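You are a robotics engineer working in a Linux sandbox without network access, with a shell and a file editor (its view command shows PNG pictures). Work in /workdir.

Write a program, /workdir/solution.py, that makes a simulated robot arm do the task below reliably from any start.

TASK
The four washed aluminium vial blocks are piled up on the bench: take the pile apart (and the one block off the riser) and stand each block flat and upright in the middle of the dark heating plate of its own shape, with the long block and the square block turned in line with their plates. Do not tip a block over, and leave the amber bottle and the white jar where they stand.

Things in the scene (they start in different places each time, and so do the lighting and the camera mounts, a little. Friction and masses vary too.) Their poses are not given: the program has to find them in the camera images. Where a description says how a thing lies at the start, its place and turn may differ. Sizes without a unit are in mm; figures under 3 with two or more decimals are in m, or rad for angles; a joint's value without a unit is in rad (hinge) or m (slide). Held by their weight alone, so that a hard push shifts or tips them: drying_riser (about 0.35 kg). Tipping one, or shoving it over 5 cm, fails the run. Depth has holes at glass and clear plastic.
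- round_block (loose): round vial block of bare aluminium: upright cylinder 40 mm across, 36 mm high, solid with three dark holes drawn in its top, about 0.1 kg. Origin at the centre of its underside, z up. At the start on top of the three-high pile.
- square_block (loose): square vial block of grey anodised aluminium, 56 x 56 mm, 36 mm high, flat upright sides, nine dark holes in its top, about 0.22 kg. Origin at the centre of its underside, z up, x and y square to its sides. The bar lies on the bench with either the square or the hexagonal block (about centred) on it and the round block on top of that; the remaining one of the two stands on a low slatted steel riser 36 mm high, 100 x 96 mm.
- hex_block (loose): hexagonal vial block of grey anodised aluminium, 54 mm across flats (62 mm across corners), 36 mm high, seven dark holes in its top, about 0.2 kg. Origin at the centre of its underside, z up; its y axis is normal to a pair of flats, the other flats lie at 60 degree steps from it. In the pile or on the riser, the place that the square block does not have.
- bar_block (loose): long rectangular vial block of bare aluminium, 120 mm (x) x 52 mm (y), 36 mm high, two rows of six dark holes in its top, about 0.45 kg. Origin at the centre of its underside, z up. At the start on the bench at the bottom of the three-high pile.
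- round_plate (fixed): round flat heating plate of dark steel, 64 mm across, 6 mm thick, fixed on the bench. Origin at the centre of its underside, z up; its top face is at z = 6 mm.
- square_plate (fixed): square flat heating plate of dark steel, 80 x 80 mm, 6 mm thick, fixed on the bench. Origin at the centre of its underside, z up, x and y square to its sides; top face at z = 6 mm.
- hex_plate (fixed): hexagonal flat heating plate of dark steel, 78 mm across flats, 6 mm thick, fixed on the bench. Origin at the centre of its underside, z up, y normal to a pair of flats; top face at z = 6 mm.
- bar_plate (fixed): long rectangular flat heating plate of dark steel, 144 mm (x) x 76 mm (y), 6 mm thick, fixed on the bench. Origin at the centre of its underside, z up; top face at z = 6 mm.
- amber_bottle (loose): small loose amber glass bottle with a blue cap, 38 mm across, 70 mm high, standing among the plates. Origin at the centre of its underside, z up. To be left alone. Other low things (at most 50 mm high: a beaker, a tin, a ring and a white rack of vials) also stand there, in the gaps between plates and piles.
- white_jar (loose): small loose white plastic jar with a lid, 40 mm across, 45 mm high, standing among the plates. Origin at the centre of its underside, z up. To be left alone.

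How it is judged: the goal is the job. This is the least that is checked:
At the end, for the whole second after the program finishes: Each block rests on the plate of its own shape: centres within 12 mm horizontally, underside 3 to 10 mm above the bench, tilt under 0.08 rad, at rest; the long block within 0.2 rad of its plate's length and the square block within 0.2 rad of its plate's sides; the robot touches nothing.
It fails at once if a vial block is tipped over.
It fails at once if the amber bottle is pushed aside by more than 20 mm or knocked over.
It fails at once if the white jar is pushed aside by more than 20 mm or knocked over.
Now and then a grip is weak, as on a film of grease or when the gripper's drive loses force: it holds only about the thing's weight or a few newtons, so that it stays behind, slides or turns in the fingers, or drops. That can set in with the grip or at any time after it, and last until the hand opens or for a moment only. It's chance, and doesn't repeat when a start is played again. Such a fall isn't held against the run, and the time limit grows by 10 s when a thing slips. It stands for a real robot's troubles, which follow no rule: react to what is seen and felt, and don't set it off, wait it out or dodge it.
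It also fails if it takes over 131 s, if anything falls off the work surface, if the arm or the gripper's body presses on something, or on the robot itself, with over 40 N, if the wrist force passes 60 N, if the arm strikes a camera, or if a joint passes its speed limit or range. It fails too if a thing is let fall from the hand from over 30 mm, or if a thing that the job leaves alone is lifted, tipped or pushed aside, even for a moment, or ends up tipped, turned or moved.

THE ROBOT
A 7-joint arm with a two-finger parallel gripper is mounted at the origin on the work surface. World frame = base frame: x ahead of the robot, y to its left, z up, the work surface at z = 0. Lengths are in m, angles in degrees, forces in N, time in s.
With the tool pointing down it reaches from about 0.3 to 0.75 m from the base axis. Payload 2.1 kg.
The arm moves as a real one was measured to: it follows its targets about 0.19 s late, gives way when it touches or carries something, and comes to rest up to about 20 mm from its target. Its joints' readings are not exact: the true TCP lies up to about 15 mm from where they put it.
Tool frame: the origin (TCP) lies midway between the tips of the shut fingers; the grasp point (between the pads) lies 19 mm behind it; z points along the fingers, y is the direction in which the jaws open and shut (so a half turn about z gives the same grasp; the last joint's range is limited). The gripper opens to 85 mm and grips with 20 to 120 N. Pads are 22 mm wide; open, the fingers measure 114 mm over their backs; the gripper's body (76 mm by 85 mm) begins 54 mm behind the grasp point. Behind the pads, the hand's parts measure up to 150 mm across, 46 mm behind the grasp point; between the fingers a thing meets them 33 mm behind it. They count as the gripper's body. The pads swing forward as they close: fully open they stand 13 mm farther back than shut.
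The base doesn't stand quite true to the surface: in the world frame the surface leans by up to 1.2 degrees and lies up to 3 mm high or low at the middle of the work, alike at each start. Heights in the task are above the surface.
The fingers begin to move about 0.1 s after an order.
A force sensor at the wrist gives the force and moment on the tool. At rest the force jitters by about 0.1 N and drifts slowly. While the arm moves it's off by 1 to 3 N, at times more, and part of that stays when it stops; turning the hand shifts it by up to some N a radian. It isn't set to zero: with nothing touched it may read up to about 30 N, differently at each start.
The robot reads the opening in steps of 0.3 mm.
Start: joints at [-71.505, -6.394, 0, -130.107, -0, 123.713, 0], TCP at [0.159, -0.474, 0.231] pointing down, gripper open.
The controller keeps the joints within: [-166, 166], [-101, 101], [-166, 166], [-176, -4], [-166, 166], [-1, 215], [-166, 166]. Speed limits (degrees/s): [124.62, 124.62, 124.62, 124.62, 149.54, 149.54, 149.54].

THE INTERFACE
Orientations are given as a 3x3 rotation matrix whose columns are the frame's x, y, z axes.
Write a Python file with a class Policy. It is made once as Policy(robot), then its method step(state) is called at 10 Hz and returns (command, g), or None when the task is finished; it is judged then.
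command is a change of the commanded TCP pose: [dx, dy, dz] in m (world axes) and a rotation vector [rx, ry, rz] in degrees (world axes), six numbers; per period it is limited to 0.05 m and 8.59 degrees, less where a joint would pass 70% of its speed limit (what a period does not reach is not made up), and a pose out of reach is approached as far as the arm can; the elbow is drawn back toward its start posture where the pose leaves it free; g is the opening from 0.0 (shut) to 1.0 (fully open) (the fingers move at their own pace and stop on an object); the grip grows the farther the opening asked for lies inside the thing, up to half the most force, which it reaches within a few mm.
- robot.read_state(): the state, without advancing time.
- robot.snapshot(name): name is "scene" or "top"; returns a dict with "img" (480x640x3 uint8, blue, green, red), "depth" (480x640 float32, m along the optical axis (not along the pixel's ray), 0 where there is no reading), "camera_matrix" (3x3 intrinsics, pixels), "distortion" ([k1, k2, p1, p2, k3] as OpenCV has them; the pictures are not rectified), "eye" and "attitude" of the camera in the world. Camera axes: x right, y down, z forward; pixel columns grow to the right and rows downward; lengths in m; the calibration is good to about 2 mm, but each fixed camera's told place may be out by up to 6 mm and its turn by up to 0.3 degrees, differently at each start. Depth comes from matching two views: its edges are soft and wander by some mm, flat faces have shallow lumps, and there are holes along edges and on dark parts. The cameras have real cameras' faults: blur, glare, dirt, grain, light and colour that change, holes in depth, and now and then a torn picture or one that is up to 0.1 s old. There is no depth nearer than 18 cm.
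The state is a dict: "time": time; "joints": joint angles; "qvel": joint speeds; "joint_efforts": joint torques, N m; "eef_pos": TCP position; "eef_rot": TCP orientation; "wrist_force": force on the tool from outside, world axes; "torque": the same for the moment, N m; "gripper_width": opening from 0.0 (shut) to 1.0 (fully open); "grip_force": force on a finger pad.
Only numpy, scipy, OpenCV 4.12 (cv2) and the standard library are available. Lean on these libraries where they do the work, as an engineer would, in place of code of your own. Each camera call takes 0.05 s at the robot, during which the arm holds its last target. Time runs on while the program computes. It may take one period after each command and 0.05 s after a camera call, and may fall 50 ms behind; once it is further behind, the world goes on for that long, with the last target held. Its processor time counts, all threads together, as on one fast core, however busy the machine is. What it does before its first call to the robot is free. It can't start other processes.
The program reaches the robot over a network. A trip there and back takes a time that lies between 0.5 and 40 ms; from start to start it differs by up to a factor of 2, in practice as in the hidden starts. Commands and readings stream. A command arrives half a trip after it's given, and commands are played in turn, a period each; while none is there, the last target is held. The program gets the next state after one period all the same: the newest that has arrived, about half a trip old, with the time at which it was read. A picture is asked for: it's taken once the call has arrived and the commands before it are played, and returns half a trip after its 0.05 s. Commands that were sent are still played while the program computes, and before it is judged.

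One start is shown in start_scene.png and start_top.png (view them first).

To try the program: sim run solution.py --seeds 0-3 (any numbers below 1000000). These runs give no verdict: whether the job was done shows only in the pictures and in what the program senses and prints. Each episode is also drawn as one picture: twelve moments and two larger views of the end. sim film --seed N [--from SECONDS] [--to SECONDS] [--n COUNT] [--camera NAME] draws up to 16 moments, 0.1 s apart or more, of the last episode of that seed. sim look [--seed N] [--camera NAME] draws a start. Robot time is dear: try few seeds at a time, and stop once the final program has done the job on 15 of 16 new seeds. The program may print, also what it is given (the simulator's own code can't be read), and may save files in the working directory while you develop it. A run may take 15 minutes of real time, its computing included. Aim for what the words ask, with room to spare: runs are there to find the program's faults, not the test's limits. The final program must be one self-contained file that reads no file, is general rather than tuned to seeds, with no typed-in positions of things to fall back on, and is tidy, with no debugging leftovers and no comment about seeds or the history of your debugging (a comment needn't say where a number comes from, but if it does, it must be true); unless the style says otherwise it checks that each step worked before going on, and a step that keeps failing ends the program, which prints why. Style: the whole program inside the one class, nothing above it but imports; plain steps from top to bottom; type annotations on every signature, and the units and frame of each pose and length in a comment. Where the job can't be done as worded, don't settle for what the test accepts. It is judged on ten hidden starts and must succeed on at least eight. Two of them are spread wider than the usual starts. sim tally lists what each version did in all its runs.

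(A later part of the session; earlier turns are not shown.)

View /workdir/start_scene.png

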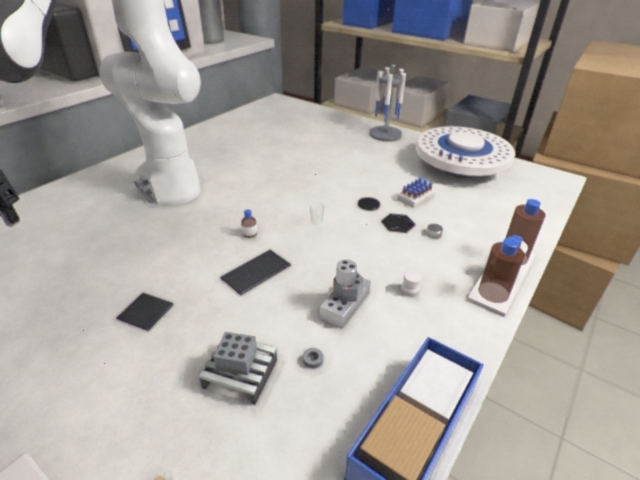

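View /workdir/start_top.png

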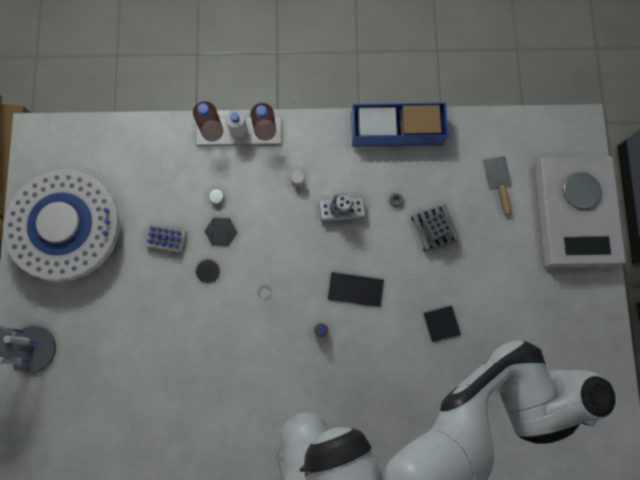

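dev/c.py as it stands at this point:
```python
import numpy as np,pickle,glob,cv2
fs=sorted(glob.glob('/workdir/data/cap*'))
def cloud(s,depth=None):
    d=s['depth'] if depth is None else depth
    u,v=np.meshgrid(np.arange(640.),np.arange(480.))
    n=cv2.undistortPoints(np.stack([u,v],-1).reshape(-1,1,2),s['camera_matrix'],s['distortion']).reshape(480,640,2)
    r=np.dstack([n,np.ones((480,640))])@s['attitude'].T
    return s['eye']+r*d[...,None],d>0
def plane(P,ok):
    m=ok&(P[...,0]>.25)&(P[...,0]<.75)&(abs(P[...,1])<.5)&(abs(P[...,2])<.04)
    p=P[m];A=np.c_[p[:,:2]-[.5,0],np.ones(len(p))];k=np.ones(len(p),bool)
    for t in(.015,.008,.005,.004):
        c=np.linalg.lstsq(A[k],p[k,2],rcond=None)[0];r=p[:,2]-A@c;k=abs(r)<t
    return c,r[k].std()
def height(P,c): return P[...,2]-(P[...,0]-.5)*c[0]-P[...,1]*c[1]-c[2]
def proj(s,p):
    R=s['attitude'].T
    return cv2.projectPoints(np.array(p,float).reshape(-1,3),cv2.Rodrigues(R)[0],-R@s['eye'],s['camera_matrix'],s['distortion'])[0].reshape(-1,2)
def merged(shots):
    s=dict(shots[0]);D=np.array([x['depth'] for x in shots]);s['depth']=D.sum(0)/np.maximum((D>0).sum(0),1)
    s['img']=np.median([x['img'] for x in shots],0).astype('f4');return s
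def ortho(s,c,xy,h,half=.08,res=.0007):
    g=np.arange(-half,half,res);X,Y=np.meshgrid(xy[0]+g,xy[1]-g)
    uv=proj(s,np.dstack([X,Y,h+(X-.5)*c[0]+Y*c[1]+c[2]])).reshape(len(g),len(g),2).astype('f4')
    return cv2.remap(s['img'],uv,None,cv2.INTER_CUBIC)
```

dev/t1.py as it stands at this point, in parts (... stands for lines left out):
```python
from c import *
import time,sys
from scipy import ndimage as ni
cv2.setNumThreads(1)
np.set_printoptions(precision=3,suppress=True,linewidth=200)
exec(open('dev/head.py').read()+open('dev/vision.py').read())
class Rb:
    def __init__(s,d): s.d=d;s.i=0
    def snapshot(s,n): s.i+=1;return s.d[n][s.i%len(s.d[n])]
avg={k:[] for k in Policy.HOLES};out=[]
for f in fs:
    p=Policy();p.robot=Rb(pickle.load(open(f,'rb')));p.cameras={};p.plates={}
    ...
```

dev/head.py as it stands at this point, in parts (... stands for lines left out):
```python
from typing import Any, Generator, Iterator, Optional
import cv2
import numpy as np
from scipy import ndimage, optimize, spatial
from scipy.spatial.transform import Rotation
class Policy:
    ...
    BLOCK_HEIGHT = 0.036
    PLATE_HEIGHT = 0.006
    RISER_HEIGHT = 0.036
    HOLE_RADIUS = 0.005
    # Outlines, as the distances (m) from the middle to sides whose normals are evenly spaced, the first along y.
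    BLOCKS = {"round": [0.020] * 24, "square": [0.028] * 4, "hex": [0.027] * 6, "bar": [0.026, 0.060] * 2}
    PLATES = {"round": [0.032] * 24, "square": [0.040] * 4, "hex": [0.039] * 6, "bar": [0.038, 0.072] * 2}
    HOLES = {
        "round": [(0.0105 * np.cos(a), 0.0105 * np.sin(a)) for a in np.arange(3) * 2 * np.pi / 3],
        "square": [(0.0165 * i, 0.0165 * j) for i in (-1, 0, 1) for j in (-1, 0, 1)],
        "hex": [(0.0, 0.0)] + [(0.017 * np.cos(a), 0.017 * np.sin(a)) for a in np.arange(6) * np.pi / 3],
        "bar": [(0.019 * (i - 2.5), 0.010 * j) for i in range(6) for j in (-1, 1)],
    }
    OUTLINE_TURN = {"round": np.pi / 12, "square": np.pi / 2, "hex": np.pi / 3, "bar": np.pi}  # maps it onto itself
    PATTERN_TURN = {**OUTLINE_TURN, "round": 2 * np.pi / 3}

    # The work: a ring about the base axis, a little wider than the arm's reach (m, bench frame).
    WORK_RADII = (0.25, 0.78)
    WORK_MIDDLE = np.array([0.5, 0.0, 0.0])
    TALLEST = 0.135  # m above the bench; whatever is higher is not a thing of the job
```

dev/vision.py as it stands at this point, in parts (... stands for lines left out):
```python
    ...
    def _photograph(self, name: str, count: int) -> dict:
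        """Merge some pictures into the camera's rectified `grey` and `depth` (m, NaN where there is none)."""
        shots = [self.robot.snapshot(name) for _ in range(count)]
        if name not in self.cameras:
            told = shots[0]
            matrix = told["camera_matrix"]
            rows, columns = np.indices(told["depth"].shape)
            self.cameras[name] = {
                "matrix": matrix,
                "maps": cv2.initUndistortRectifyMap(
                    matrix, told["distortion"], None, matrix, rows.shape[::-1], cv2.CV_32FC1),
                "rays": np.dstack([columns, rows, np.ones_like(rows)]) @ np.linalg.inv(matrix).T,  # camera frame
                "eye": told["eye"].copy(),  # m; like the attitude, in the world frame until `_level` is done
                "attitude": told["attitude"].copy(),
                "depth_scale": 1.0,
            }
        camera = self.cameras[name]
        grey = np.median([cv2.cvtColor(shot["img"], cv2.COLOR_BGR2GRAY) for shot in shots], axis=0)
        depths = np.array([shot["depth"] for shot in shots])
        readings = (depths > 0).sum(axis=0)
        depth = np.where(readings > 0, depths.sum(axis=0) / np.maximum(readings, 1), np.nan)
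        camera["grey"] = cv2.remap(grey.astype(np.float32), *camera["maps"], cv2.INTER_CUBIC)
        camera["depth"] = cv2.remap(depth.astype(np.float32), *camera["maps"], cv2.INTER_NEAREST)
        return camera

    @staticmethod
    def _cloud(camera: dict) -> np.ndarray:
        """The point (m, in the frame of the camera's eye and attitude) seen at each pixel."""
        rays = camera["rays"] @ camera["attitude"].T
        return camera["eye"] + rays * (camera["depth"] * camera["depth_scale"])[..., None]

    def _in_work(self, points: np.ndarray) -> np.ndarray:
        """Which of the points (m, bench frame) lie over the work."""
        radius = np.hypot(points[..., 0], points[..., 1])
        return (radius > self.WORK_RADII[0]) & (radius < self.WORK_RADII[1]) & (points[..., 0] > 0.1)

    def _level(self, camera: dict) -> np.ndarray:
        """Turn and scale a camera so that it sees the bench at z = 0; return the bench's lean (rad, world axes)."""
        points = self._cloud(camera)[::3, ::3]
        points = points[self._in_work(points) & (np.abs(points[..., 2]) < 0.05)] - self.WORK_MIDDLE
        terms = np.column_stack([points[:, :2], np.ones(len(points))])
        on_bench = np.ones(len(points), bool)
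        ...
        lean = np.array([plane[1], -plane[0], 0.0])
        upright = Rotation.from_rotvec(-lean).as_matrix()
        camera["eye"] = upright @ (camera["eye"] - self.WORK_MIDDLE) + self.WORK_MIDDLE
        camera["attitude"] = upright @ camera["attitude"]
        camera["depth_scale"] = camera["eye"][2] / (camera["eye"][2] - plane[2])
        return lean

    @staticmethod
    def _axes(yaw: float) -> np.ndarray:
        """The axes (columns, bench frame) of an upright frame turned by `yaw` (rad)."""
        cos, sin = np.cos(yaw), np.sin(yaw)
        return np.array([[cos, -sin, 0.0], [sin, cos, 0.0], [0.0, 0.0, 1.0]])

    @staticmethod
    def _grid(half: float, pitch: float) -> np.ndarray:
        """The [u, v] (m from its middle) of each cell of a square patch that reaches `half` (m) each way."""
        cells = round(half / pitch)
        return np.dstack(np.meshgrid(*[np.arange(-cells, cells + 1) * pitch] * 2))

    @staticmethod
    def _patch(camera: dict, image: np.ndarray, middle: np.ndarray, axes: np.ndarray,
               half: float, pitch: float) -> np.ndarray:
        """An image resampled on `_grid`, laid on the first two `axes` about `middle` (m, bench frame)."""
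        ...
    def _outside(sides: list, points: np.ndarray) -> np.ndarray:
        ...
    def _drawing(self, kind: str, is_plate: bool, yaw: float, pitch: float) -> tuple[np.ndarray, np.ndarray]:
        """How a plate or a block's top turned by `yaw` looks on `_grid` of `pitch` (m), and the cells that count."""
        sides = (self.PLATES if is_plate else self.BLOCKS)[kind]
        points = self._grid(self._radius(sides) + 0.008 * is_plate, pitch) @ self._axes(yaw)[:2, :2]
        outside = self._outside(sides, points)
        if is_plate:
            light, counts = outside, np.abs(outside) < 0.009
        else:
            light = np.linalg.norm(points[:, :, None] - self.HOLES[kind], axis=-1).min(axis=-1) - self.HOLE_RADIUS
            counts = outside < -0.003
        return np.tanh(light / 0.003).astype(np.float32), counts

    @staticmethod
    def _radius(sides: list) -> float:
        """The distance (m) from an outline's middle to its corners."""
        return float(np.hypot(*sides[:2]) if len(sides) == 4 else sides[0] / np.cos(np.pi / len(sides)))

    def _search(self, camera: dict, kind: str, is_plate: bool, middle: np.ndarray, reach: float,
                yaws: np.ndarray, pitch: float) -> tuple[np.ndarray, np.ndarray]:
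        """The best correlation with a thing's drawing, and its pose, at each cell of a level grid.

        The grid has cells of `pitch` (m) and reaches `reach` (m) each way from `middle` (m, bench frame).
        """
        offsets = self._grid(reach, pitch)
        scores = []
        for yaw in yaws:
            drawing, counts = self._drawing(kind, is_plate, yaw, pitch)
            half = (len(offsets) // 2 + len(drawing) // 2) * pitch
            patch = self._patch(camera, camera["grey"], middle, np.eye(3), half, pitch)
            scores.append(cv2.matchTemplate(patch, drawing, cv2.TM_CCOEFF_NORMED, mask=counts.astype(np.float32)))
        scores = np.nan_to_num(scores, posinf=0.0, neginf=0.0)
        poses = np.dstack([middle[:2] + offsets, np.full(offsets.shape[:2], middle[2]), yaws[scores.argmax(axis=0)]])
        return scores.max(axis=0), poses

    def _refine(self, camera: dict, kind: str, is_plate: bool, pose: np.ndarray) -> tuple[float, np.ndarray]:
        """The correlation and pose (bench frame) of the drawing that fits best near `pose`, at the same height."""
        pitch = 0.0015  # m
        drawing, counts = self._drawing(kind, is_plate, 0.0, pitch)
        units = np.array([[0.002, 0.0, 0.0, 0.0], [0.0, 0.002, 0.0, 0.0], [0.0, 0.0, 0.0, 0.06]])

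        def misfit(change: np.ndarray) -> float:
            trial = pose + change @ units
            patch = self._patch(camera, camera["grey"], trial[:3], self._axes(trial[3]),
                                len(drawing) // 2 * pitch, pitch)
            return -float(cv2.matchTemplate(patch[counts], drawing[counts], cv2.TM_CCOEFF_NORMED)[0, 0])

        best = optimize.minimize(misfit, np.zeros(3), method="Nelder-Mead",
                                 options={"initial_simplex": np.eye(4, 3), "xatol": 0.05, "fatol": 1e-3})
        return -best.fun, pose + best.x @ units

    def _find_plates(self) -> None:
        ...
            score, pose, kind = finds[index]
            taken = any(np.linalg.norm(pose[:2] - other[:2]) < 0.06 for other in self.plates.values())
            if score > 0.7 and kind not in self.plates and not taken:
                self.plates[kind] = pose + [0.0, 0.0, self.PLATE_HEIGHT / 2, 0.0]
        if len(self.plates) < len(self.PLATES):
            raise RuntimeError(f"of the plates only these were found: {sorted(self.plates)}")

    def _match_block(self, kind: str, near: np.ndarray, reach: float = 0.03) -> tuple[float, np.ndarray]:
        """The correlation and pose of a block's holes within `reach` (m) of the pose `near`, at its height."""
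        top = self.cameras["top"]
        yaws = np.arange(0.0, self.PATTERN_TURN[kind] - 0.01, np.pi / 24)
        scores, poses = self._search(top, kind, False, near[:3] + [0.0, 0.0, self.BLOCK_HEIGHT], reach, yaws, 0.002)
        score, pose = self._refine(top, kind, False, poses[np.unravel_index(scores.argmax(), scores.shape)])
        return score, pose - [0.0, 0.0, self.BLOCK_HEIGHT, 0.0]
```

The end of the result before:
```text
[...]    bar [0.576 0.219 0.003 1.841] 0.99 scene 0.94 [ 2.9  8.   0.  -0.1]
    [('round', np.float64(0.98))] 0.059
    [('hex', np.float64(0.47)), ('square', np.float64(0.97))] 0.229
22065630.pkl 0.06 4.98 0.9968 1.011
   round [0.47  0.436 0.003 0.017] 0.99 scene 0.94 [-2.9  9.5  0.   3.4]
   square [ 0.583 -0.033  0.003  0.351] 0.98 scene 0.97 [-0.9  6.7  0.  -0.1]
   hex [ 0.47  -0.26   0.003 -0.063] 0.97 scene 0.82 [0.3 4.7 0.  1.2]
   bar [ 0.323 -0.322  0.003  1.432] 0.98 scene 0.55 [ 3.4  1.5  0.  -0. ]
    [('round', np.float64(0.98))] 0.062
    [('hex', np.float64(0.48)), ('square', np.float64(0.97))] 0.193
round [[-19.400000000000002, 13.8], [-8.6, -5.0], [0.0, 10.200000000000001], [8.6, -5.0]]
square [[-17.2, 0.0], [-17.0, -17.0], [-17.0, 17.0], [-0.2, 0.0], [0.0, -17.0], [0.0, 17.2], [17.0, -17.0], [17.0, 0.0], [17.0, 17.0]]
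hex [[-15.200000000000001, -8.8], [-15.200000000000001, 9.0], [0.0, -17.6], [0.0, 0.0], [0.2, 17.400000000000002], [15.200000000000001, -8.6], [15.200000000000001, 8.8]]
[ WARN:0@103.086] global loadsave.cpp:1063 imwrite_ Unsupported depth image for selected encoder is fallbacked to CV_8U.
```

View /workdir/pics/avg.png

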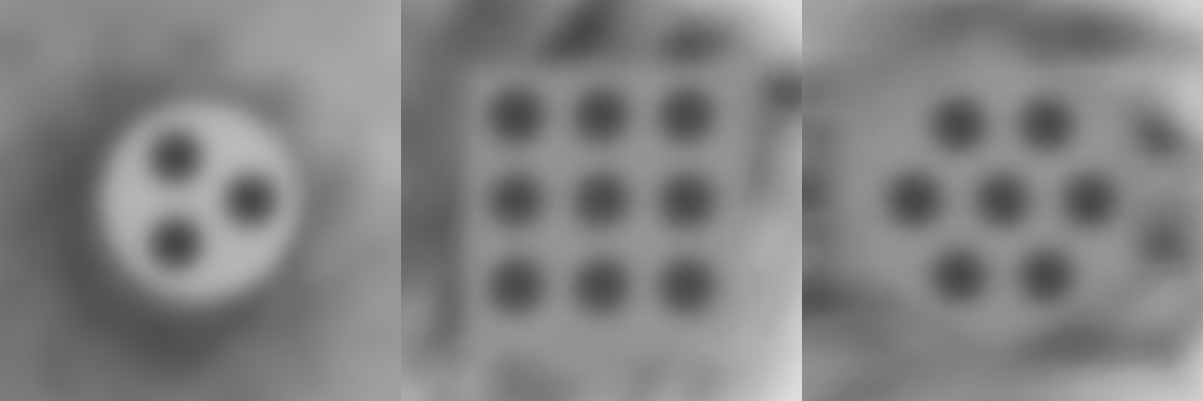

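```bash
cd /workdir; python3 - <<'E'
h=open('dev/head.py').read()
h=h.replace('0.0105','0.010').replace('0.0165','0.017').replace('(0.017 * np.cos(a), 0.017 * np.sin(a))','(0.0175 * np.cos(a), 0.0175 * np.sin(a))')
open('dev/head.py','w').write(h)
v=open('dev/vision.py').read()
v=v.replace('''scores.append(cv2.matchTemplate(patch, drawing, cv2.TM_CCOEFF_NORMED, mask=counts.astype(np.float32)))
        scores = np.nan_to_num(scores, posinf=0.0, neginf=0.0)
''','''scores.append(self._correlate(patch, drawing, counts))
        scores = np.array(scores)
''')
v=v.replace('''    def _search(''','''    @staticmethod
    def _correlate(patch: np.ndarray, drawing: np.ndarray, counts: np.ndarray) -> np.ndarray:
        """Normalised correlation over the cells that count; faster than matchTemplate's own mask, and 0 on blanks."""
        weights = (counts / counts.sum()).astype(np.float32)
        pattern = (drawing - drawing[counts].mean()) / drawing[counts].std() * weights
        patch = patch - patch.mean()
        mean = cv2.matchTemplate(patch, weights, cv2.TM_CCORR)
        variance = cv2.matchTemplate(patch ** 2, weights, cv2.TM_CCORR) - mean ** 2
        return cv2.matchTemplate(patch, pattern, cv2.TM_CCORR) / np.sqrt(np.maximum(variance, 1.0))

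    def _search(''')
v=v.replace('''    def _match_block(self, kind: str, near: np.ndarray, reach: float = 0.03) -> tuple[float, np.ndarray]:''','''    def _align_scene_camera(self) -> None:
        """Shift and turn the scene camera so that it sees the plates and blocks where the top camera does."""
        scene = self.cameras["scene"]
        marks = [(kind, True, pose - [0.0, 0.0, self.PLATE_HEIGHT / 2, 0.0]) for kind, pose in self.plates.items()]
        marks += [(kind, False, pose + [0.0, 0.0, self.BLOCK_HEIGHT, 0.0]) for kind, pose in self.blocks.items()]
        sights = []
        for kind, is_plate, pose in marks:
            scores, poses = self._search(scene, kind, is_plate, pose[:3], 0.032, pose[3:], 0.002)
            score, seen = self._refine(scene, kind, is_plate, poses[np.unravel_index(scores.argmax(), scores.shape)])
            if score > 0.7:
                sights.append([*pose[:3], *(seen[:3] - scene["eye"]), 0.001 + 0.015 * (1.0 - score)])
        if len(sights) < 2:
            raise RuntimeError("the scene camera does not see what the top camera sees")
        places, rays, doubts = np.split(np.array(sights), [3, 6], axis=1)

        def misfit(change: np.ndarray) -> np.ndarray:
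            eye = scene["eye"] + change[:3]
            turned = rays @ self._axes(change[3]).T
            seen = eye + turned * (places[:, 2:] - eye[2]) / turned[:, 2:]
            return np.append((seen - places)[:, :2] / doubts, change / [0.015, 0.015, 0.006, 0.008])

        change = optimize.least_squares(misfit, np.zeros(4), loss="soft_l1", x_scale=0.01).x
        scene["depth_scale"] *= 1.0 + change[2] / scene["eye"][2]
        scene["eye"] = scene["eye"] + change[:3]
        scene["attitude"] = self._axes(change[3]) @ scene["attitude"]
        self.dbg = (change, misfit(change)[:-4].reshape(-1,2)*doubts, doubts)

    def _find_piles(self) -> list[str]:
        """Find the top block of the pile and the block on the riser; return the order in which to move the blocks."""
        heights = np.nan_to_num(self.relief[..., 2])
        labels, count = ndimage.label((heights > 0.056) & (heights < self.TALLEST) & self._in_work(self.relief))
        finds = {"round": [], "square": [], "hex": []}
        for label in np.flatnonzero(np.bincount(labels.ravel())[1:] > 100) + 1:
            points = self.relief[labels == label]
            summit = np.percentile(points[:, 2], 90)
            middle = points[points[:, 2] > summit - 0.015].mean(axis=0)
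            kinds, level = (["round"], 2 * self.BLOCK_HEIGHT) if summit > 0.09 else (["square", "hex"], self.RISER_HEIGHT)
            for kind in kinds:
                finds[kind].append(self._match_block(kind, np.append(middle[:2], level)))
        scores = {kind: max((find[0] for find in found), default=0.0) for kind, found in finds.items()}
        on_riser, in_pile = ("square", "hex") if scores["square"] > scores["hex"] else ("hex", "square")
        for kind in ("round", on_riser):
            if scores[kind] < 0.65:
                raise RuntimeError(f"the {kind} block was not found")
            self.blocks[kind] = finds[kind][np.argmax([find[0] for find in finds[kind]])][1]
        return ["round", in_pile, on_riser, "bar"]

    def _match_block(self, kind: str, near: np.ndarray, reach: float = 0.03) -> tuple[float, np.ndarray]:''')
open('dev/vision.py','w').write(v)
E
cat > dev/motion.py <<'E'
    # ------------------------------------------------------------------ moving the arm

    def _sense(self, state: dict) -> None:
        """Keep a state, with the TCP that it reads (`tcp`, m, and `turn`) in the bench frame, not yet corrected."""
        self.state = state
        self.tcp = self.lean.inv().apply(state["eef_pos"] - self.WORK_MIDDLE) + self.WORK_MIDDLE
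        self.turn = self.lean.inv() * Rotation.from_matrix(state["eef_rot"])

    @staticmethod
    def _wrap(angle: Any, period: float = 2 * np.pi) -> Any:
        """An angle or array of angles (rad) brought within half a period of zero."""
        return (angle + period / 2) % period - period / 2

    def _lag(self) -> np.ndarray:
        """What the TCP lacks of its goal: shift (m) and rotation vector (rad), bench frame."""
        upright = Rotation.from_euler("xz", [np.pi, self.goal[3]])
        shift = self.goal[:3] - self.tcp - self._hand_error(self.goal)
        return np.append(shift, (upright * self.turn.inv()).as_rotvec())

    def _command(self, goal: np.ndarray, trim: Any = 0.0) -> tuple[np.ndarray, float]:
        """One period's command towards a TCP pose; `trim` says in which parts of `_lag` the sag is to be taken up."""
        self.sag += self.TRIM_GAIN * np.multiply(trim, self._lag())
        self.goal = np.array(goal)
        place = self.goal[:3] - self._hand_error(self.goal) + self.sag[:3]
        place = self.lean.apply(place - self.WORK_MIDDLE) + self.WORK_MIDDLE
        turn = self.lean * Rotation.from_rotvec(self.sag[3:]) * Rotation.from_euler("xz", [np.pi, goal[3]])
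        command = np.append(place - self.sent_place, (turn * self.sent_turn.inv()).as_rotvec(degrees=True))
        self.sent_place, self.sent_turn = place, turn
        return command, self.opening / self.FULL_OPENING

    def _wait(self, periods: int) -> Iterator:
        """Hold the goal for some periods."""
        for _ in range(periods):
            yield self._command(self.goal)

    @staticmethod
    def _ramp(seconds: float) -> np.ndarray:
        """The share of a move done after each period, for one that would take `seconds` at its top speed."""
        rise = int(np.clip(np.ceil(seconds * 10), 2, 6))
        speeds = np.convolve(np.ones(max(int(np.ceil(seconds * 10)), 2)), np.ones(rise))
        return np.cumsum(speeds) / speeds.sum()

    def _arc(self, start: np.ndarray, end: np.ndarray, shares: np.ndarray, bow: float = 0.0) -> np.ndarray:
        """TCP poses at `shares` of a swing about the base from one pose to another, bowed outward by `bow` (m)."""
        ends = np.array([start, end])
        azimuths = np.arctan2(ends[:, 1], ends[:, 0])
        polar = np.column_stack([np.hypot(ends[:, 0], ends[:, 1]), azimuths, ends[:, 2],
                                 self._wrap(ends[:, 3] - azimuths)])
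        radius, azimuth, height, wrist = (polar[0] + np.outer(shares, polar[1] - polar[0])).T
        radius = radius + bow * np.sin(np.pi * shares)
        return np.column_stack([radius * np.cos(azimuth), radius * np.sin(azimuth), height, azimuth + wrist])

    def _swing_time(self, start: np.ndarray, end: np.ndarray, speed: float, bow: float = 0.0) -> float:
        """How long (s) an `_arc` takes within `speed` (m/s) and the speeds allowed to the base and wrist joints."""
        path = self._arc(start, end, np.linspace(0.0, 1.0, 11), bow)
        azimuths = np.arctan2(path[:, 1], path[:, 0])
        return 10 * max(np.linalg.norm(np.diff(path[:, :3], axis=0), axis=1).max() / speed,
                        abs(azimuths[1] - azimuths[0]) / self.BASE_SPEED,
                        abs(path[1, 3] - path[0, 3] - azimuths[1] + azimuths[0]) / self.WRIST_SPEED)

    def _swing(self, end: np.ndarray, speed: float, bow: float = 0.0) -> Iterator:
        """Move along an `_arc` to a TCP pose at up to `speed` (m/s)."""
        for pose in self._arc(self.goal, end, self._ramp(self._swing_time(self.goal, end, speed, bow)), bow):
            yield self._command(pose)

    def _hoist(self, height: float, speed: float, trim: Any = 0.0) -> Iterator:
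        """Move the TCP straight up or down to `height` (m above the bench) at up to `speed` (m/s)."""
        start = self.goal.copy()
        for share in self._ramp(abs(height - start[2]) / speed):
            yield self._command(start + [0.0, 0.0, share * (height - start[2]), 0.0], trim)

    def _settle(self, tolerance: float) -> Iterator:
        """Take up the sag until the TCP is within `tolerance` (m) of its goal, or as near as it comes."""
        yield from self._wait(3)
        for _ in range(12):
            lag = self._lag()
            if np.linalg.norm(lag[:3]) < tolerance and np.linalg.norm(lag[3:]) < 0.025:
                return
            yield self._command(self.goal, 1.0)
        if np.linalg.norm(self._lag()[:3]) > 0.008:
            raise RuntimeError(f"the arm does not reach {self.goal[:3].round(3)}")
E
cat >> dev/head.py <<'E'
    # The arm and the hand.
    FULL_OPENING = 0.085  # m
    CRUISE_HEIGHT = 0.155  # m, TCP above the bench: clear of the full pile
    FREE_SPEED = 0.45  # m/s
    CARRY_SPEED = 0.28  # m/s
    BASE_SPEED = 1.0  # rad/s
    WRIST_SPEED = 1.5  # rad/s
    TRIM_GAIN = 0.25  # share of the lag taken up in a period
    SIDEWAYS = (1.0, 1.0, 0.0, 1.0, 1.0, 1.0)  # all parts of the lag but the height

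E
cat > dev/exp2_tail.py <<'E'

    def __init__(s,robot):
        s.robot=robot;s.cameras={};s.plates={};s.blocks={};s.lean=Rotation.identity();s.sag=np.zeros(6);s.opening=0.;s.gen=s.run()
    def _hand_error(s,p): return np.zeros(3)
    def step(s,st):
        s._sense(st);return next(s.gen,None)
    def run(s):
        import pickle
        s.sent_place=s.state['eef_pos'].copy();s.sent_turn=Rotation.from_matrix(s.state['eef_rot'])
        T=s._photograph('top',4);S=s._photograph('scene',4);s.lean=Rotation.from_rotvec((s._level(T)+s._level(S))/2);s.relief=s._cloud(T)
        s._find_plates();s._find_piles();s._align_scene_camera();s._sense(s.robot.read_state());print(s.state['time'],s.dbg)
        s.goal=np.r_[s.tcp,s.turn.as_euler('xyz')[2]];out=[]
        for r,az,z,dy in[(.42,-48,.155,0),(.66,-38,.155,0),(.55,-25,.155,0),(.4,-12,.155,0),(.68,0,.155,0),(.54,12,.155,0),(.42,25,.155,0),(.68,35,.155,0),(.45,50,.155,0),(.42,25,.155,0),(.54,12,.155,0),(.4,-12,.155,0),(.4,-12,.155,np.pi),(.4,-12,.25,np.pi)]:
            p=np.array([r*np.cos(np.radians(az)),r*np.sin(np.radians(az)),z]);d=S['eye']-p
            yield from s._swing(np.r_[p,np.arctan2(d[1],d[0])+dy],s.FREE_SPEED)
            t=s.state['time'];l0=s._lag()
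            yield from s._settle(.0015)
            print('%.1f %.1f'%(t,s.state['time']-t),(s._lag()*[1e3,1e3,1e3,57,57,57]).round(1),(s.sag*[1e3,1e3,1e3,57,57,57]).round(1))
            yield from s._wait(2)
            s._photograph('scene',2);s._sense(s.robot.read_state())
            out.append((s.tcp,s.turn.as_matrix(),{k:v for k,v in S.items() if k not in('maps','rays')},s.state['joints']))
        pickle.dump(out,open('/workdir/data/tip_%08d.pkl'%(abs(T['eye'][0])*1e8%1e8),'wb'))
E
cat dev/head.py dev/vision.py dev/motion.py dev/exp2_tail.py > dev/exp2.py
cat > dev/t2.py <<'E'
from c import *
import time,cProfile
cv2.setNumThreads(1)
np.set_printoptions(precision=1,suppress=True,linewidth=200)
exec(open('dev/exp2.py').read())
class Rb:
    def __init__(s,d): s.d=d;s.i=0
    def snapshot(s,n): s.i+=1;return s.d[n][s.i%len(s.d[n])]
for f in fs:
    p=Policy(Rb(pickle.load(open(f,'rb'))))
    T=p._photograph('top',4);S=p._photograph('scene',4);p._level(T);p._level(S);p.relief=P=p._cloud(T)
    t1=time.process_time();p._find_plates();t2=time.process_time();o=p._find_piles();t3=time.process_time();p._align_scene_camera()
    print('%.2f %.2f %.2f'%(t2-t1,t3-t2,time.process_time()-t3),o[1],p.dbg[0]*1e3,np.linalg.norm(p.dbg[1],axis=1)*1e3,p.dbg[2].ravel()*1e3,'%.4f'%S['depth_scale'])
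cProfile.run('p.plates={};p._find_plates()',sort='tottime')
E
OMP_NUM_THREADS=1 python3 dev/t2.py | head -28
```

```text
4.12 0.48 1.01 square [ 8.3 -3.1 -4.4  3.9] [13.3 15.7 12.  13.4 14.1] [1.6 1.6 1.7 1.7 3.5] 1.0077
4.68 0.49 0.99 square [-8.3 12.7 -1.3 -0.3] [13.  13.3 13.  14.3] [1.7 2.2 3.  1.8] 1.0021
4.39 0.48 0.90 square [-1.   2.1 -7.1 -5.8] [ 9.6  6.2  7.6  4.4 10.8  7.4] [1.9 1.6 4.  1.7 4.6 2.3] 1.0006
4.45 0.48 0.93 square [-3.   1.3 -0.2 -1.8] [3.4 2.5 3.  2.2 3.6 3. ] [1.6 1.7 1.7 1.5 1.2 2.6] 1.0018
4.23 0.48 1.00 square [ 9.2 -1.3 -4.9 -2.7] [16.3 14.4 13.3 15.6 13.5] [2.2 4.4 2.1 2.9 4.2] 1.0005
4.03 0.50 0.90 hex [10.8 -8.2  1.2 -2.4] [12.8 12.6 11.7 12.4 11.5 11.8] [2.1 1.4 1.7 2.  4.3 3.5] 1.0030
4.21 0.47 0.93 hex [-5.   1.1 -3.6 -6.8] [5.5 2.9 4.2 4.9 5.1 0.8] [4.6 2.7 2.2 2.  2.7 1.5] 0.9970
3.79 0.45 0.98 hex [ 9.1  1.  -7.9  1.2] [15.8 18.6 19.  15.8 15.2] [4.2 3.1 3.6 4.1 1.8] 1.0090
3.81 0.48 0.91 square [-3.3  5.1  2.2 -1.5] [8.5 9.9 8.6 7.3 9.2 9.1] [1.7 1.5 1.7 1.3 1.2 1.7] 0.9963
3.89 0.49 0.99 hex [ 1.6 -6.9  0.7 -1.2] [6.3 6.6 6.  6.1 6.4] [1.6 1.5 1.7 1.7 1.3] 1.0023
4.04 0.43 0.87 square [-5.3 -6.3  3.5 -2.8] [7.8 8.6 9.1 9.1 8.1 8.2] [1.3 1.4 1.4 1.6 1.6 3.1] 1.0083
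3.78 0.43 0.95 hex [16.3  5.3  0.4  2.9] [17.1 17.1 17.  17.  16.8] [2.5 1.9 2.2 2.7 1.4] 1.0009
3.91 0.41 0.91 hex [-2.7 -3.  -3.6  2. ] [8.3 8.3 6.6 6.4] [2.1 2.  1.7 3.7] 1.0061
3.95 0.45 0.89 hex [-2.6 -4.1 -3.7 -2.2] [ 9.8  7.7  6.9 10.   9. ] [1.9 1.5 3.6 4.8 1.9] 1.0054
         40791 function calls in 3.956 seconds

   Ordered by: internal time

   ncalls  tottime  percall  cumtime  percall filename:lineno(function)
      905    3.788    0.004    3.788    0.004 {matchTemplate}
      838    0.057    0.000    0.057    0.000 {warpPerspective}
       16    0.015    0.001    3.842    0.240 _optimize.py:700(_minimize_neldermead)
      803    0.014    0.000    3.808    0.005 <string>:185(misfit)
     1902    0.011    0.000    0.011    0.000 {method 'reduce' of 'numpy.ufunc' objects}
      838    0.009    0.000    0.073    0.000 <string>:116(_patch)
        4    0.005    0.001    0.005    0.001 {method 'argmax' of 'numpy.ndarray' objects}
       34    0.004    0.000    0.061    0.002 <string>:152(_correlate)
        8    0.004    0.000    0.004    0.000 {built-in method scipy.ndimage._nd_image.min_or_max_filter1d}
```

```bash
cd /workdir; python3 - <<'E'
v=open('dev/vision.py').read()
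v=v.replace('''            return -float(cv2.matchTemplate(patch[counts], drawing[counts], cv2.TM_CCOEFF_NORMED)[0, 0])
''','''            return -float(patch[counts] @ pattern) / max(float(patch[counts].std()), 1.0)
''').replace('''        units = np.array([[0.002''','''        pattern = (drawing[counts] - drawing[counts].mean()) / drawing[counts].std() / counts.sum()
        units = np.array([[0.002''')
d="        self.dbg = (change, misfit(change)[:-4].reshape(-1,2)*doubts, doubts)\n"
v=v.replace(d,'').replace('''        scene["depth_scale"] *= ''',d+'''        scene["depth_scale"] *= ''')
open('dev/vision.py','w').write(v)
E
cat dev/head.py dev/vision.py dev/motion.py dev/exp2_tail.py > dev/exp2.py;OMP_NUM_THREADS=1 python3 dev/t2.py | head -14; sim run dev/exp2.py --seeds 0-2
```

```text
0.16 0.08 0.03 square [ 8.3 -3.1 -4.4  3.9] [0.4 0.2 0.4 0.3 0.8] [1.6 1.6 1.7 1.7 3.5] 1.0077
0.17 0.08 0.03 square [-8.3 12.7 -1.3 -0.3] [0.4 0.5 1.6 0.5] [1.7 2.2 3.  1.8] 1.0021
0.17 0.08 0.03 square [-1.   2.1 -7.1 -5.8] [0.6 0.3 3.6 0.6 0.5 0.1] [1.9 1.6 4.  1.7 4.6 2.3] 1.0006
0.18 0.08 0.03 square [-3.   1.3 -0.2 -1.8] [0.5 0.6 0.1 0.9 0.6 0.5] [1.6 1.7 1.7 1.5 1.2 2.6] 1.0018
0.17 0.08 0.03 square [ 9.2 -1.3 -4.9 -2.7] [0.6 2.8 0.3 1.5 1.5] [2.2 4.4 2.1 2.9 4.2] 1.0005
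0.17 0.08 0.03 hex [10.8 -8.2  1.2 -2.4] [0.7 0.4 0.5 0.2 1.  0.8] [2.1 1.4 1.7 2.  4.3 3.5] 1.0030
0.17 0.08 0.03 hex [-5.   1.1 -3.6 -6.8] [3.2 1.5 0.9 1.  1.3 0.5] [4.6 2.7 2.2 2.  2.7 1.5] 0.9970
0.17 0.08 0.03 hex [ 9.1  1.  -7.9  1.2] [2.9 1.5 2.7 1.6 0.4] [4.2 3.1 3.6 4.1 1.8] 1.0090
0.17 0.08 0.03 square [-3.3  5.1  2.2 -1.5] [0.4 0.2 0.  0.9 0.9 0.7] [1.7 1.5 1.7 1.3 1.2 1.7] 0.9963
0.16 0.08 0.03 hex [ 1.6 -6.9  0.7 -1.2] [0.2 0.7 0.3 0.4 0.5] [1.6 1.5 1.7 1.7 1.3] 1.0023
0.17 0.07 0.03 square [-5.3 -6.3  3.5 -2.8] [0.5 0.6 0.7 0.7 1.2 0.6] [1.3 1.4 1.4 1.6 1.6 3.1] 1.0083
0.17 0.08 0.03 hex [16.3  5.3  0.4  2.9] [1.6 0.4 0.6 0.1 1. ] [2.5 1.9 2.2 2.7 1.4] 1.0009
0.17 0.07 0.03 hex [-2.7 -3.  -3.6  2. ] [0.5 0.9 0.4 1.3] [2.1 2.  1.7 3.7] 1.0061
0.17 0.08 0.03 hex [-2.6 -4.1 -3.7 -2.2] [0.5 0.1 1.3 0.6 0.1] [1.9 1.5 3.6 4.8 1.9] 1.0054
seed 0: ran (39.69 s, 0.37 s of it while the program computed)
  peaks (forces smoothed over 0.04 s; joint_speed as a share of its limit): {'wrist_N': 2.14, 'joint_speed': 0.65}
  printed:
    0.8667 (array([ 0.00956816,  0.00071174, -0.0074373 ,  0.00127409]), array([[ 0.0025247 , -0.00320299],
           [-0.00056273,  0.00046837],
           [ 0.00105342, -0.00120711],
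           [-0.000638  ,  0.00169118],
           [-0.00036393,  0.00026835]]), array([[0.00390665],
           [0.00278536],
           [0.00347005],
           [0.00452521],
           [0.00150313]]))
    2.0 1.0 [ 0.3  0.7  0.1  0.  -0.1 -0.1] [ 0.2  3.2  3.9 -0.9 -1.6  0.7]
    4.4 1.1 [-0.6  0.2 -0.4 -0.1 -0.1  0.1] [ 2.  -4.1  1.4 -0.3  1.9 -1.1]
    6.7 1.5 [ 3.  -1.8 -2.2  0.2  0.3  0.9] [-2.5  4.1  4.5  0.2 -1.4 -0. ]
    9.5 1.5 [ 2.6 -2.3  3.1 -0.5  0.1  0.3] [ 6.6  0.8 -2.4  0.1 -0.6 -1.1]
    12.5 1.5 [-1.3  1.7  0.2  0.6 -0.1 -0.1] [-1.7  1.5  5.8  0.2  0.8 -1.2]
    15.2 1.2 [0.4 0.1 0.8 0.  0.2 0.6] [-3.9  2.   5.3  1.3 -1.4 -0.5]
    17.4 1.5 [ 2.9 -0.3  2.9 -0.4 -0.1  0.1] [ 6.7  6.2 -1.1  0.9 -0.5 -1.2]
    20.5 1.5 [-1.8 -0.4  1.2  0.3  0.   0.1] [-0.8 -2.1  7.5 -0.6  0.1 -0.9]
    23.5 0.8 [-0.4  0.1 -0.5  0.8 -0.   0.9] [-1.7  1.9  1.6  2.1 -0.3 -0.3]
    25.5 1.0 [ 0.4 -0.6  0.3 -0.  -0.2 -0.3] [ 0.4 -3.2  3.5  0.5 -1.6  0.9]
    27.6 1.2 [-0.6 -0.4 -0.7 -0.  -0.2  0.1] [ 3.2  3.2  1.3  1.   1.4 -0. ]
    30.2 1.1 [ 0.5  0.3  0.9 -0.1  0.1 -0.1] [-3.3 -2.2  3.3 -0.4 -1.9  1.1]
    34.2 1.5 [ 3.  -1.3  1.8 -0.1  0.2  0.1] [ 1.9 -0.4  1.1  0.3  0.3  0.4]
    36.5 1.5 [-0.2  0.1  1.1 -0.1 -0.4 -0. ] [-5.7  2.4  4.2  0.4 -0.9  0.5]
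seed 1: ran (39.86 s, 0.34 s of it while the program computed)
  peaks (forces smoothed over 0.04 s; joint_speed as a share of its limit): {'wrist_N': 2.14, 'joint_speed': 0.65}
  printed:
    0.8917 (array([-0.00869717,  0.01260815, -0.00137193, -0.00072704]), array([[ 2.37919587e-04, -1.08530056e-04],
           [-2.86920138e-04,  6.73370829e-05],
           [ 1.46799066e-03, -9.55481004e-04],
           [-4.71194297e-04,  2.80547545e-04]]), array([[0.00172013],
           [0.00221264],
           [0.00293429],
           [0.00180078]]))
    2.0 1.0 [ 0.3  0.7  0.2  0.  -0.1 -0.1] [ 0.2  3.2  3.9 -0.8 -1.6  0.7]
    4.4 1.1 [-0.6  0.3 -0.4 -0.1 -0.1  0.1] [ 2.  -4.1  1.4 -0.2  1.9 -1.1]
    6.8 1.5 [ 2.9 -1.9 -2.3  0.2  0.3  0.9] [-2.5  4.1  4.6  0.2 -1.5 -0. ]
    9.5 1.5 [ 2.6 -2.3  3.1 -0.5  0.1  0.3] [ 6.5  0.7 -2.4  0.1 -0.7 -1. ]
    12.6 1.5 [-1.3  1.7  0.2  0.6 -0.1 -0.1] [-1.7  1.5  5.8  0.2  0.8 -1.2]
    15.3 1.2 [0.4 0.  0.8 0.  0.2 0.6] [-3.8  2.   5.3  1.3 -1.5 -0.4]
    17.5 1.5 [ 3.  -0.3  2.9 -0.4 -0.1  0.1] [ 6.7  6.1 -1.2  0.9 -0.6 -1.2]
    20.6 1.5 [-1.9 -0.4  1.2  0.3  0.   0.1] [-0.8 -2.   7.5 -0.6  0.1 -0.9]
    23.6 0.8 [-0.3  0.1 -0.5  0.8 -0.   0.9] [-1.7  1.9  1.6  2.1 -0.3 -0.3]
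    25.6 1.0 [ 0.4 -0.7  0.3 -0.  -0.2 -0.2] [ 0.5 -3.2  3.5  0.6 -1.6  0.9]
    27.7 1.2 [-0.6 -0.3 -0.6 -0.  -0.2  0.1] [ 3.2  3.2  1.3  1.   1.4 -0. ]
    30.3 1.1 [ 0.5  0.3  0.9 -0.1  0.1 -0.1] [-3.2 -2.2  3.3 -0.4 -1.9  1.1]
    34.4 1.5 [ 3.  -1.4  2.  -0.1  0.2  0.1] [ 1.8 -0.4  1.   0.3  0.3  0.4]
    36.7 1.5 [-0.2  0.   1.1 -0.1 -0.4 -0. ] [-5.6  2.4  4.2  0.4 -0.9  0.5]
seed 2: ran (39.84 s, 0.37 s of it while the program computed)
  peaks (forces smoothed over 0.04 s; joint_speed as a share of its limit): {'wrist_N': 2.14, 'joint_speed': 0.65}
  printed:
    0.9083 (array([ 0.01091938, -0.00817995,  0.00121481, -0.00236285]), array([[-4.46482613e-05, -6.43222684e-04],
           [ 2.39791303e-04,  2.63943372e-04],
           [-1.41191058e-04,  3.45033595e-04],
           [-5.90719516e-05,  1.84628785e-05],
           [-6.11270288e-04, -7.91823905e-04],
           [-5.56952403e-04, -4.15677225e-04]]), array([[0.00206984],
           [0.00144168],
           [0.00166563],
           [0.00202035],
           [0.00426826],
           [0.00352663]]))
    2.0 1.0 [ 0.3  0.7  0.1  0.  -0.1 -0.1] [ 0.2  3.2  4.  -0.9 -1.6  0.7]
    4.5 1.1 [-0.6  0.3 -0.5 -0.1 -0.1  0.1] [ 2.1 -4.2  1.4 -0.3  1.9 -1.1]
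    6.8 1.5 [ 2.9 -1.9 -2.2  0.2  0.3  0.9] [-2.4  4.1  4.6  0.2 -1.4 -0.1]
    9.5 1.5 [ 2.6 -2.3  3.1 -0.5  0.1  0.3] [ 6.5  0.7 -2.4  0.1 -0.6 -1. ]
    12.6 1.5 [-1.3  1.7  0.2  0.6 -0.1 -0.1] [-1.7  1.5  5.8  0.2  0.8 -1.2]
    15.3 1.2 [0.4 0.1 0.9 0.  0.2 0.6] [-3.8  2.   5.3  1.3 -1.4 -0.5]
    17.5 1.5 [ 3.  -0.2  2.9 -0.4 -0.1  0.1] [ 6.7  6.1 -1.2  0.9 -0.5 -1.2]
    20.6 1.5 [-1.9 -0.3  1.2  0.4  0.   0. ] [-0.7 -2.   7.5 -0.6  0.1 -0.9]
    23.6 0.8 [-0.4  0.1 -0.5  0.8 -0.   0.9] [-1.7  1.9  1.6  2.1 -0.3 -0.4]
    25.6 1.0 [ 0.4 -0.7  0.3 -0.  -0.1 -0.2] [ 0.5 -3.2  3.4  0.6 -1.6  0.9]
    27.7 1.2 [-0.6 -0.3 -0.6 -0.  -0.2  0. ] [ 3.2  3.1  1.2  1.   1.4 -0.1]
    30.3 1.1 [ 0.5  0.2  0.9 -0.1  0.1 -0.1] [-3.2 -2.2  3.3 -0.4 -1.9  1.1]
    34.4 1.5 [ 3.  -1.4  1.9 -0.1  0.2  0.1] [ 1.8 -0.5  1.1  0.3  0.3  0.4]
    36.7 1.5 [-0.1  0.   1.  -0.1 -0.4 -0. ] [-5.5  2.3  4.2  0.4 -0.9  0.5]
seed 0 drawn, picture: /workdir/pics/film_19_0.png
seed 1 drawn, picture: /workdir/pics/film_19_1.png
seed 2 drawn, picture: /workdir/pics/film_19_2.png
3 run
```

```bash
cd /workdir; cat > dev/t3.py <<'E'
from c import *
exec(open('dev/exp2.py').read())
p=Policy(None);rows=[]
for f in sorted(glob.glob('data/tip*')):
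    r=[];r2=[]
    for tcp,R,S,q in pickle.load(open(f,'rb'))[:9]:
        ax=R[:,[1,2,0]];sg=np.sign(R[:,0]@(S['eye']-tcp));mid=tcp+R[:,0]*.011*sg
        r.append(cv2.cvtColor(p._patch(S,S['grey'],mid-R[:,2]*.015,ax,.05,.000633).clip(0,255).astype('u1'),8))
        dz=(mid-S['eye'])@S['attitude'][:,2]
        d=p._patch(S,S['depth']*np.float32(S['depth_scale']),mid-R[:,2]*.015,ax,.05,.000633)
        di=cv2.applyColorMap(np.nan_to_num(np.clip((d-dz+.05)/.1*255,0,255)).astype('u1'),cv2.COLORMAP_TURBO);di[np.isnan(d)]=0;r2.append(di)
    rows+=[np.hstack(r),np.hstack(r2)]
cv2.imwrite('pics/tip.png',np.vstack(rows))
E
python3 dev/t3.py
```

View /workdir/pics/tip.png

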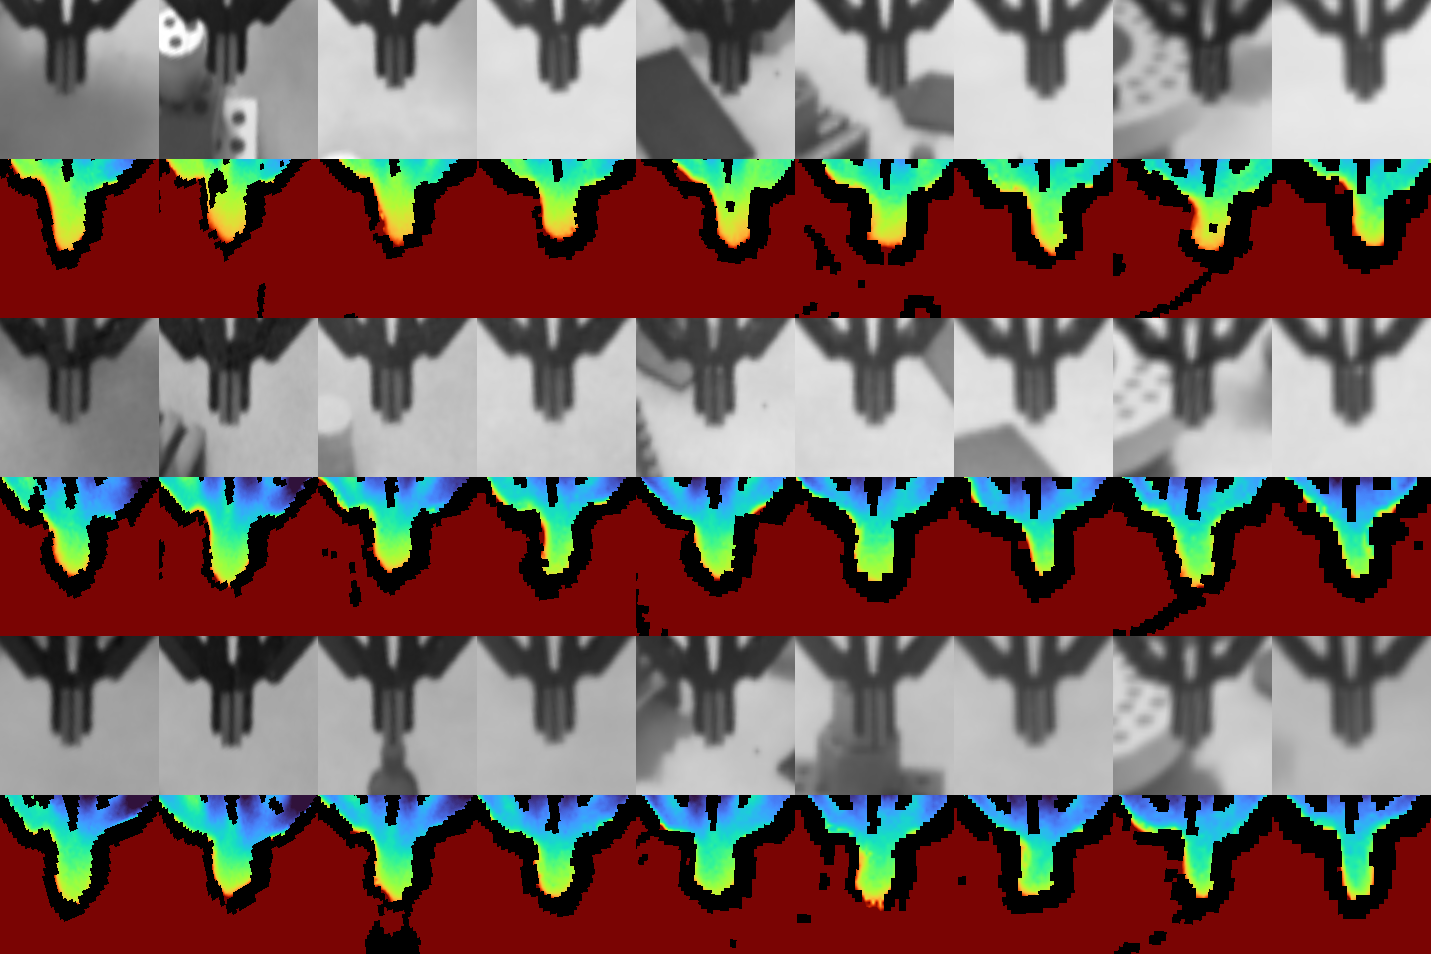

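```bash
cd /workdir; cat > dev/tip.py <<'E'
    def _see_fingertips(self) -> Optional[np.ndarray]:
        """Where the scene camera sees the TCP (m, bench frame); the fingers must be shut and side on to it."""
        scene = self._photograph("scene", 2)
        tool = self.turn.as_matrix()
        toward = tool[:, 0] * np.sign(tool[:, 0] @ (scene["eye"] - self.tcp))
        axes = np.column_stack([tool[:, 1], -tool[:, 2], toward])  # across the jaws, up the fingers, to the camera
        to_face = toward * self.PAD_WIDTH / 2
        half, reach, pitch = 0.03, 0.04, 0.001  # m
        across, up = np.moveaxis(self._grid(half, pitch), -1, 0)
        pads = np.maximum(np.abs(across) - 0.007, -up)
        backs = np.maximum(np.abs(across) - 0.0125, 0.0045 - up)
        outside = np.minimum(pads, backs)
        patch = self._patch(scene, scene["grey"], self.tcp + to_face, axes, half + reach, pitch)
        scores = self._correlate(patch, np.tanh(outside / 0.002), outside < 0.008)
        best = np.unravel_index(scores.argmax(), scores.shape)
        tip = self.tcp + to_face + axes[:, :2] @ self._grid(reach, pitch)[best]
        face = self._patch(scene, self._cloud(scene), tip + 0.022 * axes[:, 1], axes, 0.007, pitch)
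        nearer = (face.reshape(-1, 3) - tip) @ toward
        nearer = nearer[np.abs(nearer) < reach]
        self.dbg = scores[best], len(nearer)
        if scores[best] < 0.8 or len(nearer) < 60:
            return None
        ray = scene["eye"] - tip
        return tip + ray * np.median(nearer) / (ray @ toward) - to_face
E
cat > dev/t4.py <<'E'
from c import *
np.set_printoptions(precision=1,suppress=True,linewidth=200)
exec(open('dev/exp2.py').read()+open('dev/tip.py').read())
p=Policy(None);p.PAD_WIDTH=.022
for f in sorted(glob.glob('data/tip*')):
    print(f);X=[];E=[]
    for tcp,R,S,q in pickle.load(open(f,'rb')):
        r,c=np.indices((480,640));S['rays']=np.dstack([c,r,np.ones_like(r)])@np.linalg.inv(S['matrix']).T
        p._photograph=lambda a,b:S;p.tcp=tcp;p.turn=Rotation.from_matrix(R);t=p._see_fingertips()
        if t is not None:X.append(tcp);E.append(t-tcp)
        print(tcp*1e3,None if t is None else (t-tcp)*1e3,'%.2f %d'%p.dbg)
    X=np.array(X);E=np.array(E);A=np.c_[X[:,:2]-[.5,0],np.ones(len(X))];c=np.linalg.lstsq(A,E,rcond=None)[0];print(c*1e3,((E-A@c)*1e3).T)
E
python3 dev/t4.py
```

```text
data/tip_16861311.pkl
Traceback (most recent call last):
  File "/workdir/dev/t4.py", line 9, in <module>
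    p._photograph=lambda a,b:S;p.tcp=tcp;p.turn=Rotation.from_matrix(R);t=p._see_fingertips()
                                                                          ~~~~~~~~~~~~~~~~~^^
  File "<string>", line 389, in _see_fingertips
  File "<string>", line 160, in _correlate
cv2.error: OpenCV(4.12.0) /io/opencv/modules/imgproc/src/templmatch.cpp:1168: error: (-215:Assertion failed) (depth == CV_8U || depth == CV_32F) && type == _templ.type() && _img.dims() <= 2 in function 'matchTemplate'
```

```bash
cd /workdir; python3 - <<'E'
v=open('dev/vision.py').read()
v=v.replace("pattern = (drawing - drawing[counts].mean()) / drawing[counts].std() * weights","pattern = ((drawing - drawing[counts].mean()) / drawing[counts].std() * weights).astype(np.float32)").replace("np.tanh(light / 0.003).astype(np.float32)","np.tanh(light / 0.003)")
open('dev/vision.py','w').write(v)
E
cat dev/head.py dev/vision.py dev/motion.py dev/exp2_tail.py > dev/exp2.py; python3 dev/t4.py
```

```text
data/tip_16861311.pkl
[ 280.4 -311.2  156.2] [-10.3  15.4  -3.3] 0.88 225
[ 522.  -408.6  152.9] None 0.75 205
[ 495.5 -230.7  157.2] [-14.3  14.4  -4.6] 0.97 224
[389.9 -81.  152.9] [-14.9  13.3  -3.1] 0.98 225
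[681.2  -1.4 154.7] [-15.5  12.9  -3.2] 0.80 193
[527.1 112.6 156. ] [-14.8   9.6  -1.6] 0.85 225
[380.2 179.6 153.6] [-13.7   5.4  -1. ] 0.99 225
[559.3 389.8 153.7] [-17.6  11.9  -5.7] 0.95 196
[289.  345.2 152.6] [-14.2   6.6  -2.4] 0.98 205
[380.5 176.8 155.4] [-14.5   8.4  -2.3] 0.98 225
[529.6 112.7 153.4] [-14.9  10.   -1.9] 0.84 225
[388.9 -83.8 156.5] [-15.4  12.4  -3.8] 0.98 217
[389.4 -82.7 152.8] [-15.5  12.6  -3. ] 0.98 225
[390.3 -82.9 250.5] [-13.5  12.   -2.7] 0.98 225
[[ -7.6   7.9  -3. ]
 [ -3.6 -11.5   1.1]
 [-14.9  12.   -3.2]] [[ 1.8 -0.3 -1.1  0.8  0.7  1.  -0.8  0.4  0.1  0.6 -1.7 -1.8  0.3]
 [ 1.5 -0.3  1.2 -0.6 -1.4 -3.6  3.9  0.2 -0.7 -0.9  0.3  0.5 -0.1]
 [-0.4 -1.1 -0.1  0.5  1.6  1.7 -2.7 -0.2  0.3  1.3 -0.9 -0.1  0.2]]
data/tip_18950287.pkl
[ 280.4 -311.2  156.2] [-3.1  8.1 -4.3] 0.87 225
[ 522.  -408.6  152.9] [ 0.9  6.3 -2.2] 0.94 225
[ 495.4 -230.7  157.2] [-2.7  7.6 -5. ] 0.96 225
[389.9 -80.9 152.9] [-3.9  6.5 -2.8] 0.98 201
[681.2  -1.4 154.7] [-1.1  4.8 -4.7] 0.92 225
[527.  112.6 156. ] [-2.4  4.  -3.8] 0.98 225
[380.3 179.6 153.7] [-3.4  3.  -1.3] 0.97 173
[559.2 389.8 153.7] [-1.3  3.2 -4.6] 0.96 223
[289.1 345.2 152.5] [-2.   1.2 -1.9] 0.98 219
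[380.5 176.8 155.4] [-3.8  3.5 -1.6] 0.98 160
[529.5 112.7 153.4] [-4.1  7.  -5. ] 0.98 225
[388.9 -83.9 156.5] [-4.2  6.8 -4.1] 0.97 180
[389.5 -82.6 152.9] [-4.3  5.5 -2.5] 0.97 225
[390.3 -82.9 250.4] [-2.3  5.  -2.8] 0.98 225
[[ 6.3  1.6 -6.2]
 [-1.1 -7.1  0.9]
 [-2.3  5.3 -3.7]] [[ 0.3  2.7 -0.6 -0.9  0.1 -0.1 -0.1  1.1  2.  -0.5 -1.9 -1.3 -1.3  0.6]
 [ 1.  -1.9  0.7  0.8 -0.8 -0.5 -0.8  0.5 -1.3 -0.4  2.5  1.1 -0.2 -0.7]
 [-1.7  2.  -1.1  0.3  0.1 -0.1  1.5 -0.9  0.2  1.2 -1.2 -1.   0.6  0.3]]
data/tip_19131118.pkl
[ 280.4 -311.2  156.2] [-1.2  6.1 -4.4] 0.95 225
[ 522.  -408.6  152.9] [-0.7  4.8 -5.8] 0.94 225
[ 495.5 -230.7  157.2] [ 0.1  3.8 -0.9] 0.89 225
[389.9 -80.9 152.8] [-3.1  4.2 -3.3] 0.97 225
[681.2  -1.4 154.7] [-0.3  2.8 -4. ] 0.91 225
[527.1 112.6 156. ] None 0.65 225
[380.2 179.6 153.6] [-2.1  1.1 -3.1] 0.98 225
[559.3 389.8 153.7] [-0.1  2.8 -5.2] 0.91 171
[289.  345.2 152.5] [-1.  -0.3 -2.1] 0.97 223
[380.5 176.9 155.4] [-0.6 -0.8 -1.9] 0.97 225
[529.5 112.6 153.4] None 0.62 225
[388.9 -83.8 156.4] [-1.8  3.  -3.1] 0.97 225
[389.4 -82.7 152.9] [-3.1  2.8 -2.7] 0.97 225
[390.1 -82.9 250.5] [-2.3  3.5 -3.1] 0.97 221
[[ 4.9  2.2 -4.1]
 [ 0.6 -6.3  0.9]
 [-1.   2.9 -3.6]] [[ 1.   0.4  1.3 -1.5 -0.2 -0.6  0.4  0.8  0.8 -0.2 -1.5 -0.8]
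 [ 1.7 -0.7 -0.5  1.1 -0.5 -0.4  2.3 -0.6 -2.3 -0.1 -0.3  0.4]
 [-1.5 -1.7  2.9 -0.1  0.4 -0.2 -1.8  0.3  1.1  0.1  0.5  0.1]]
```

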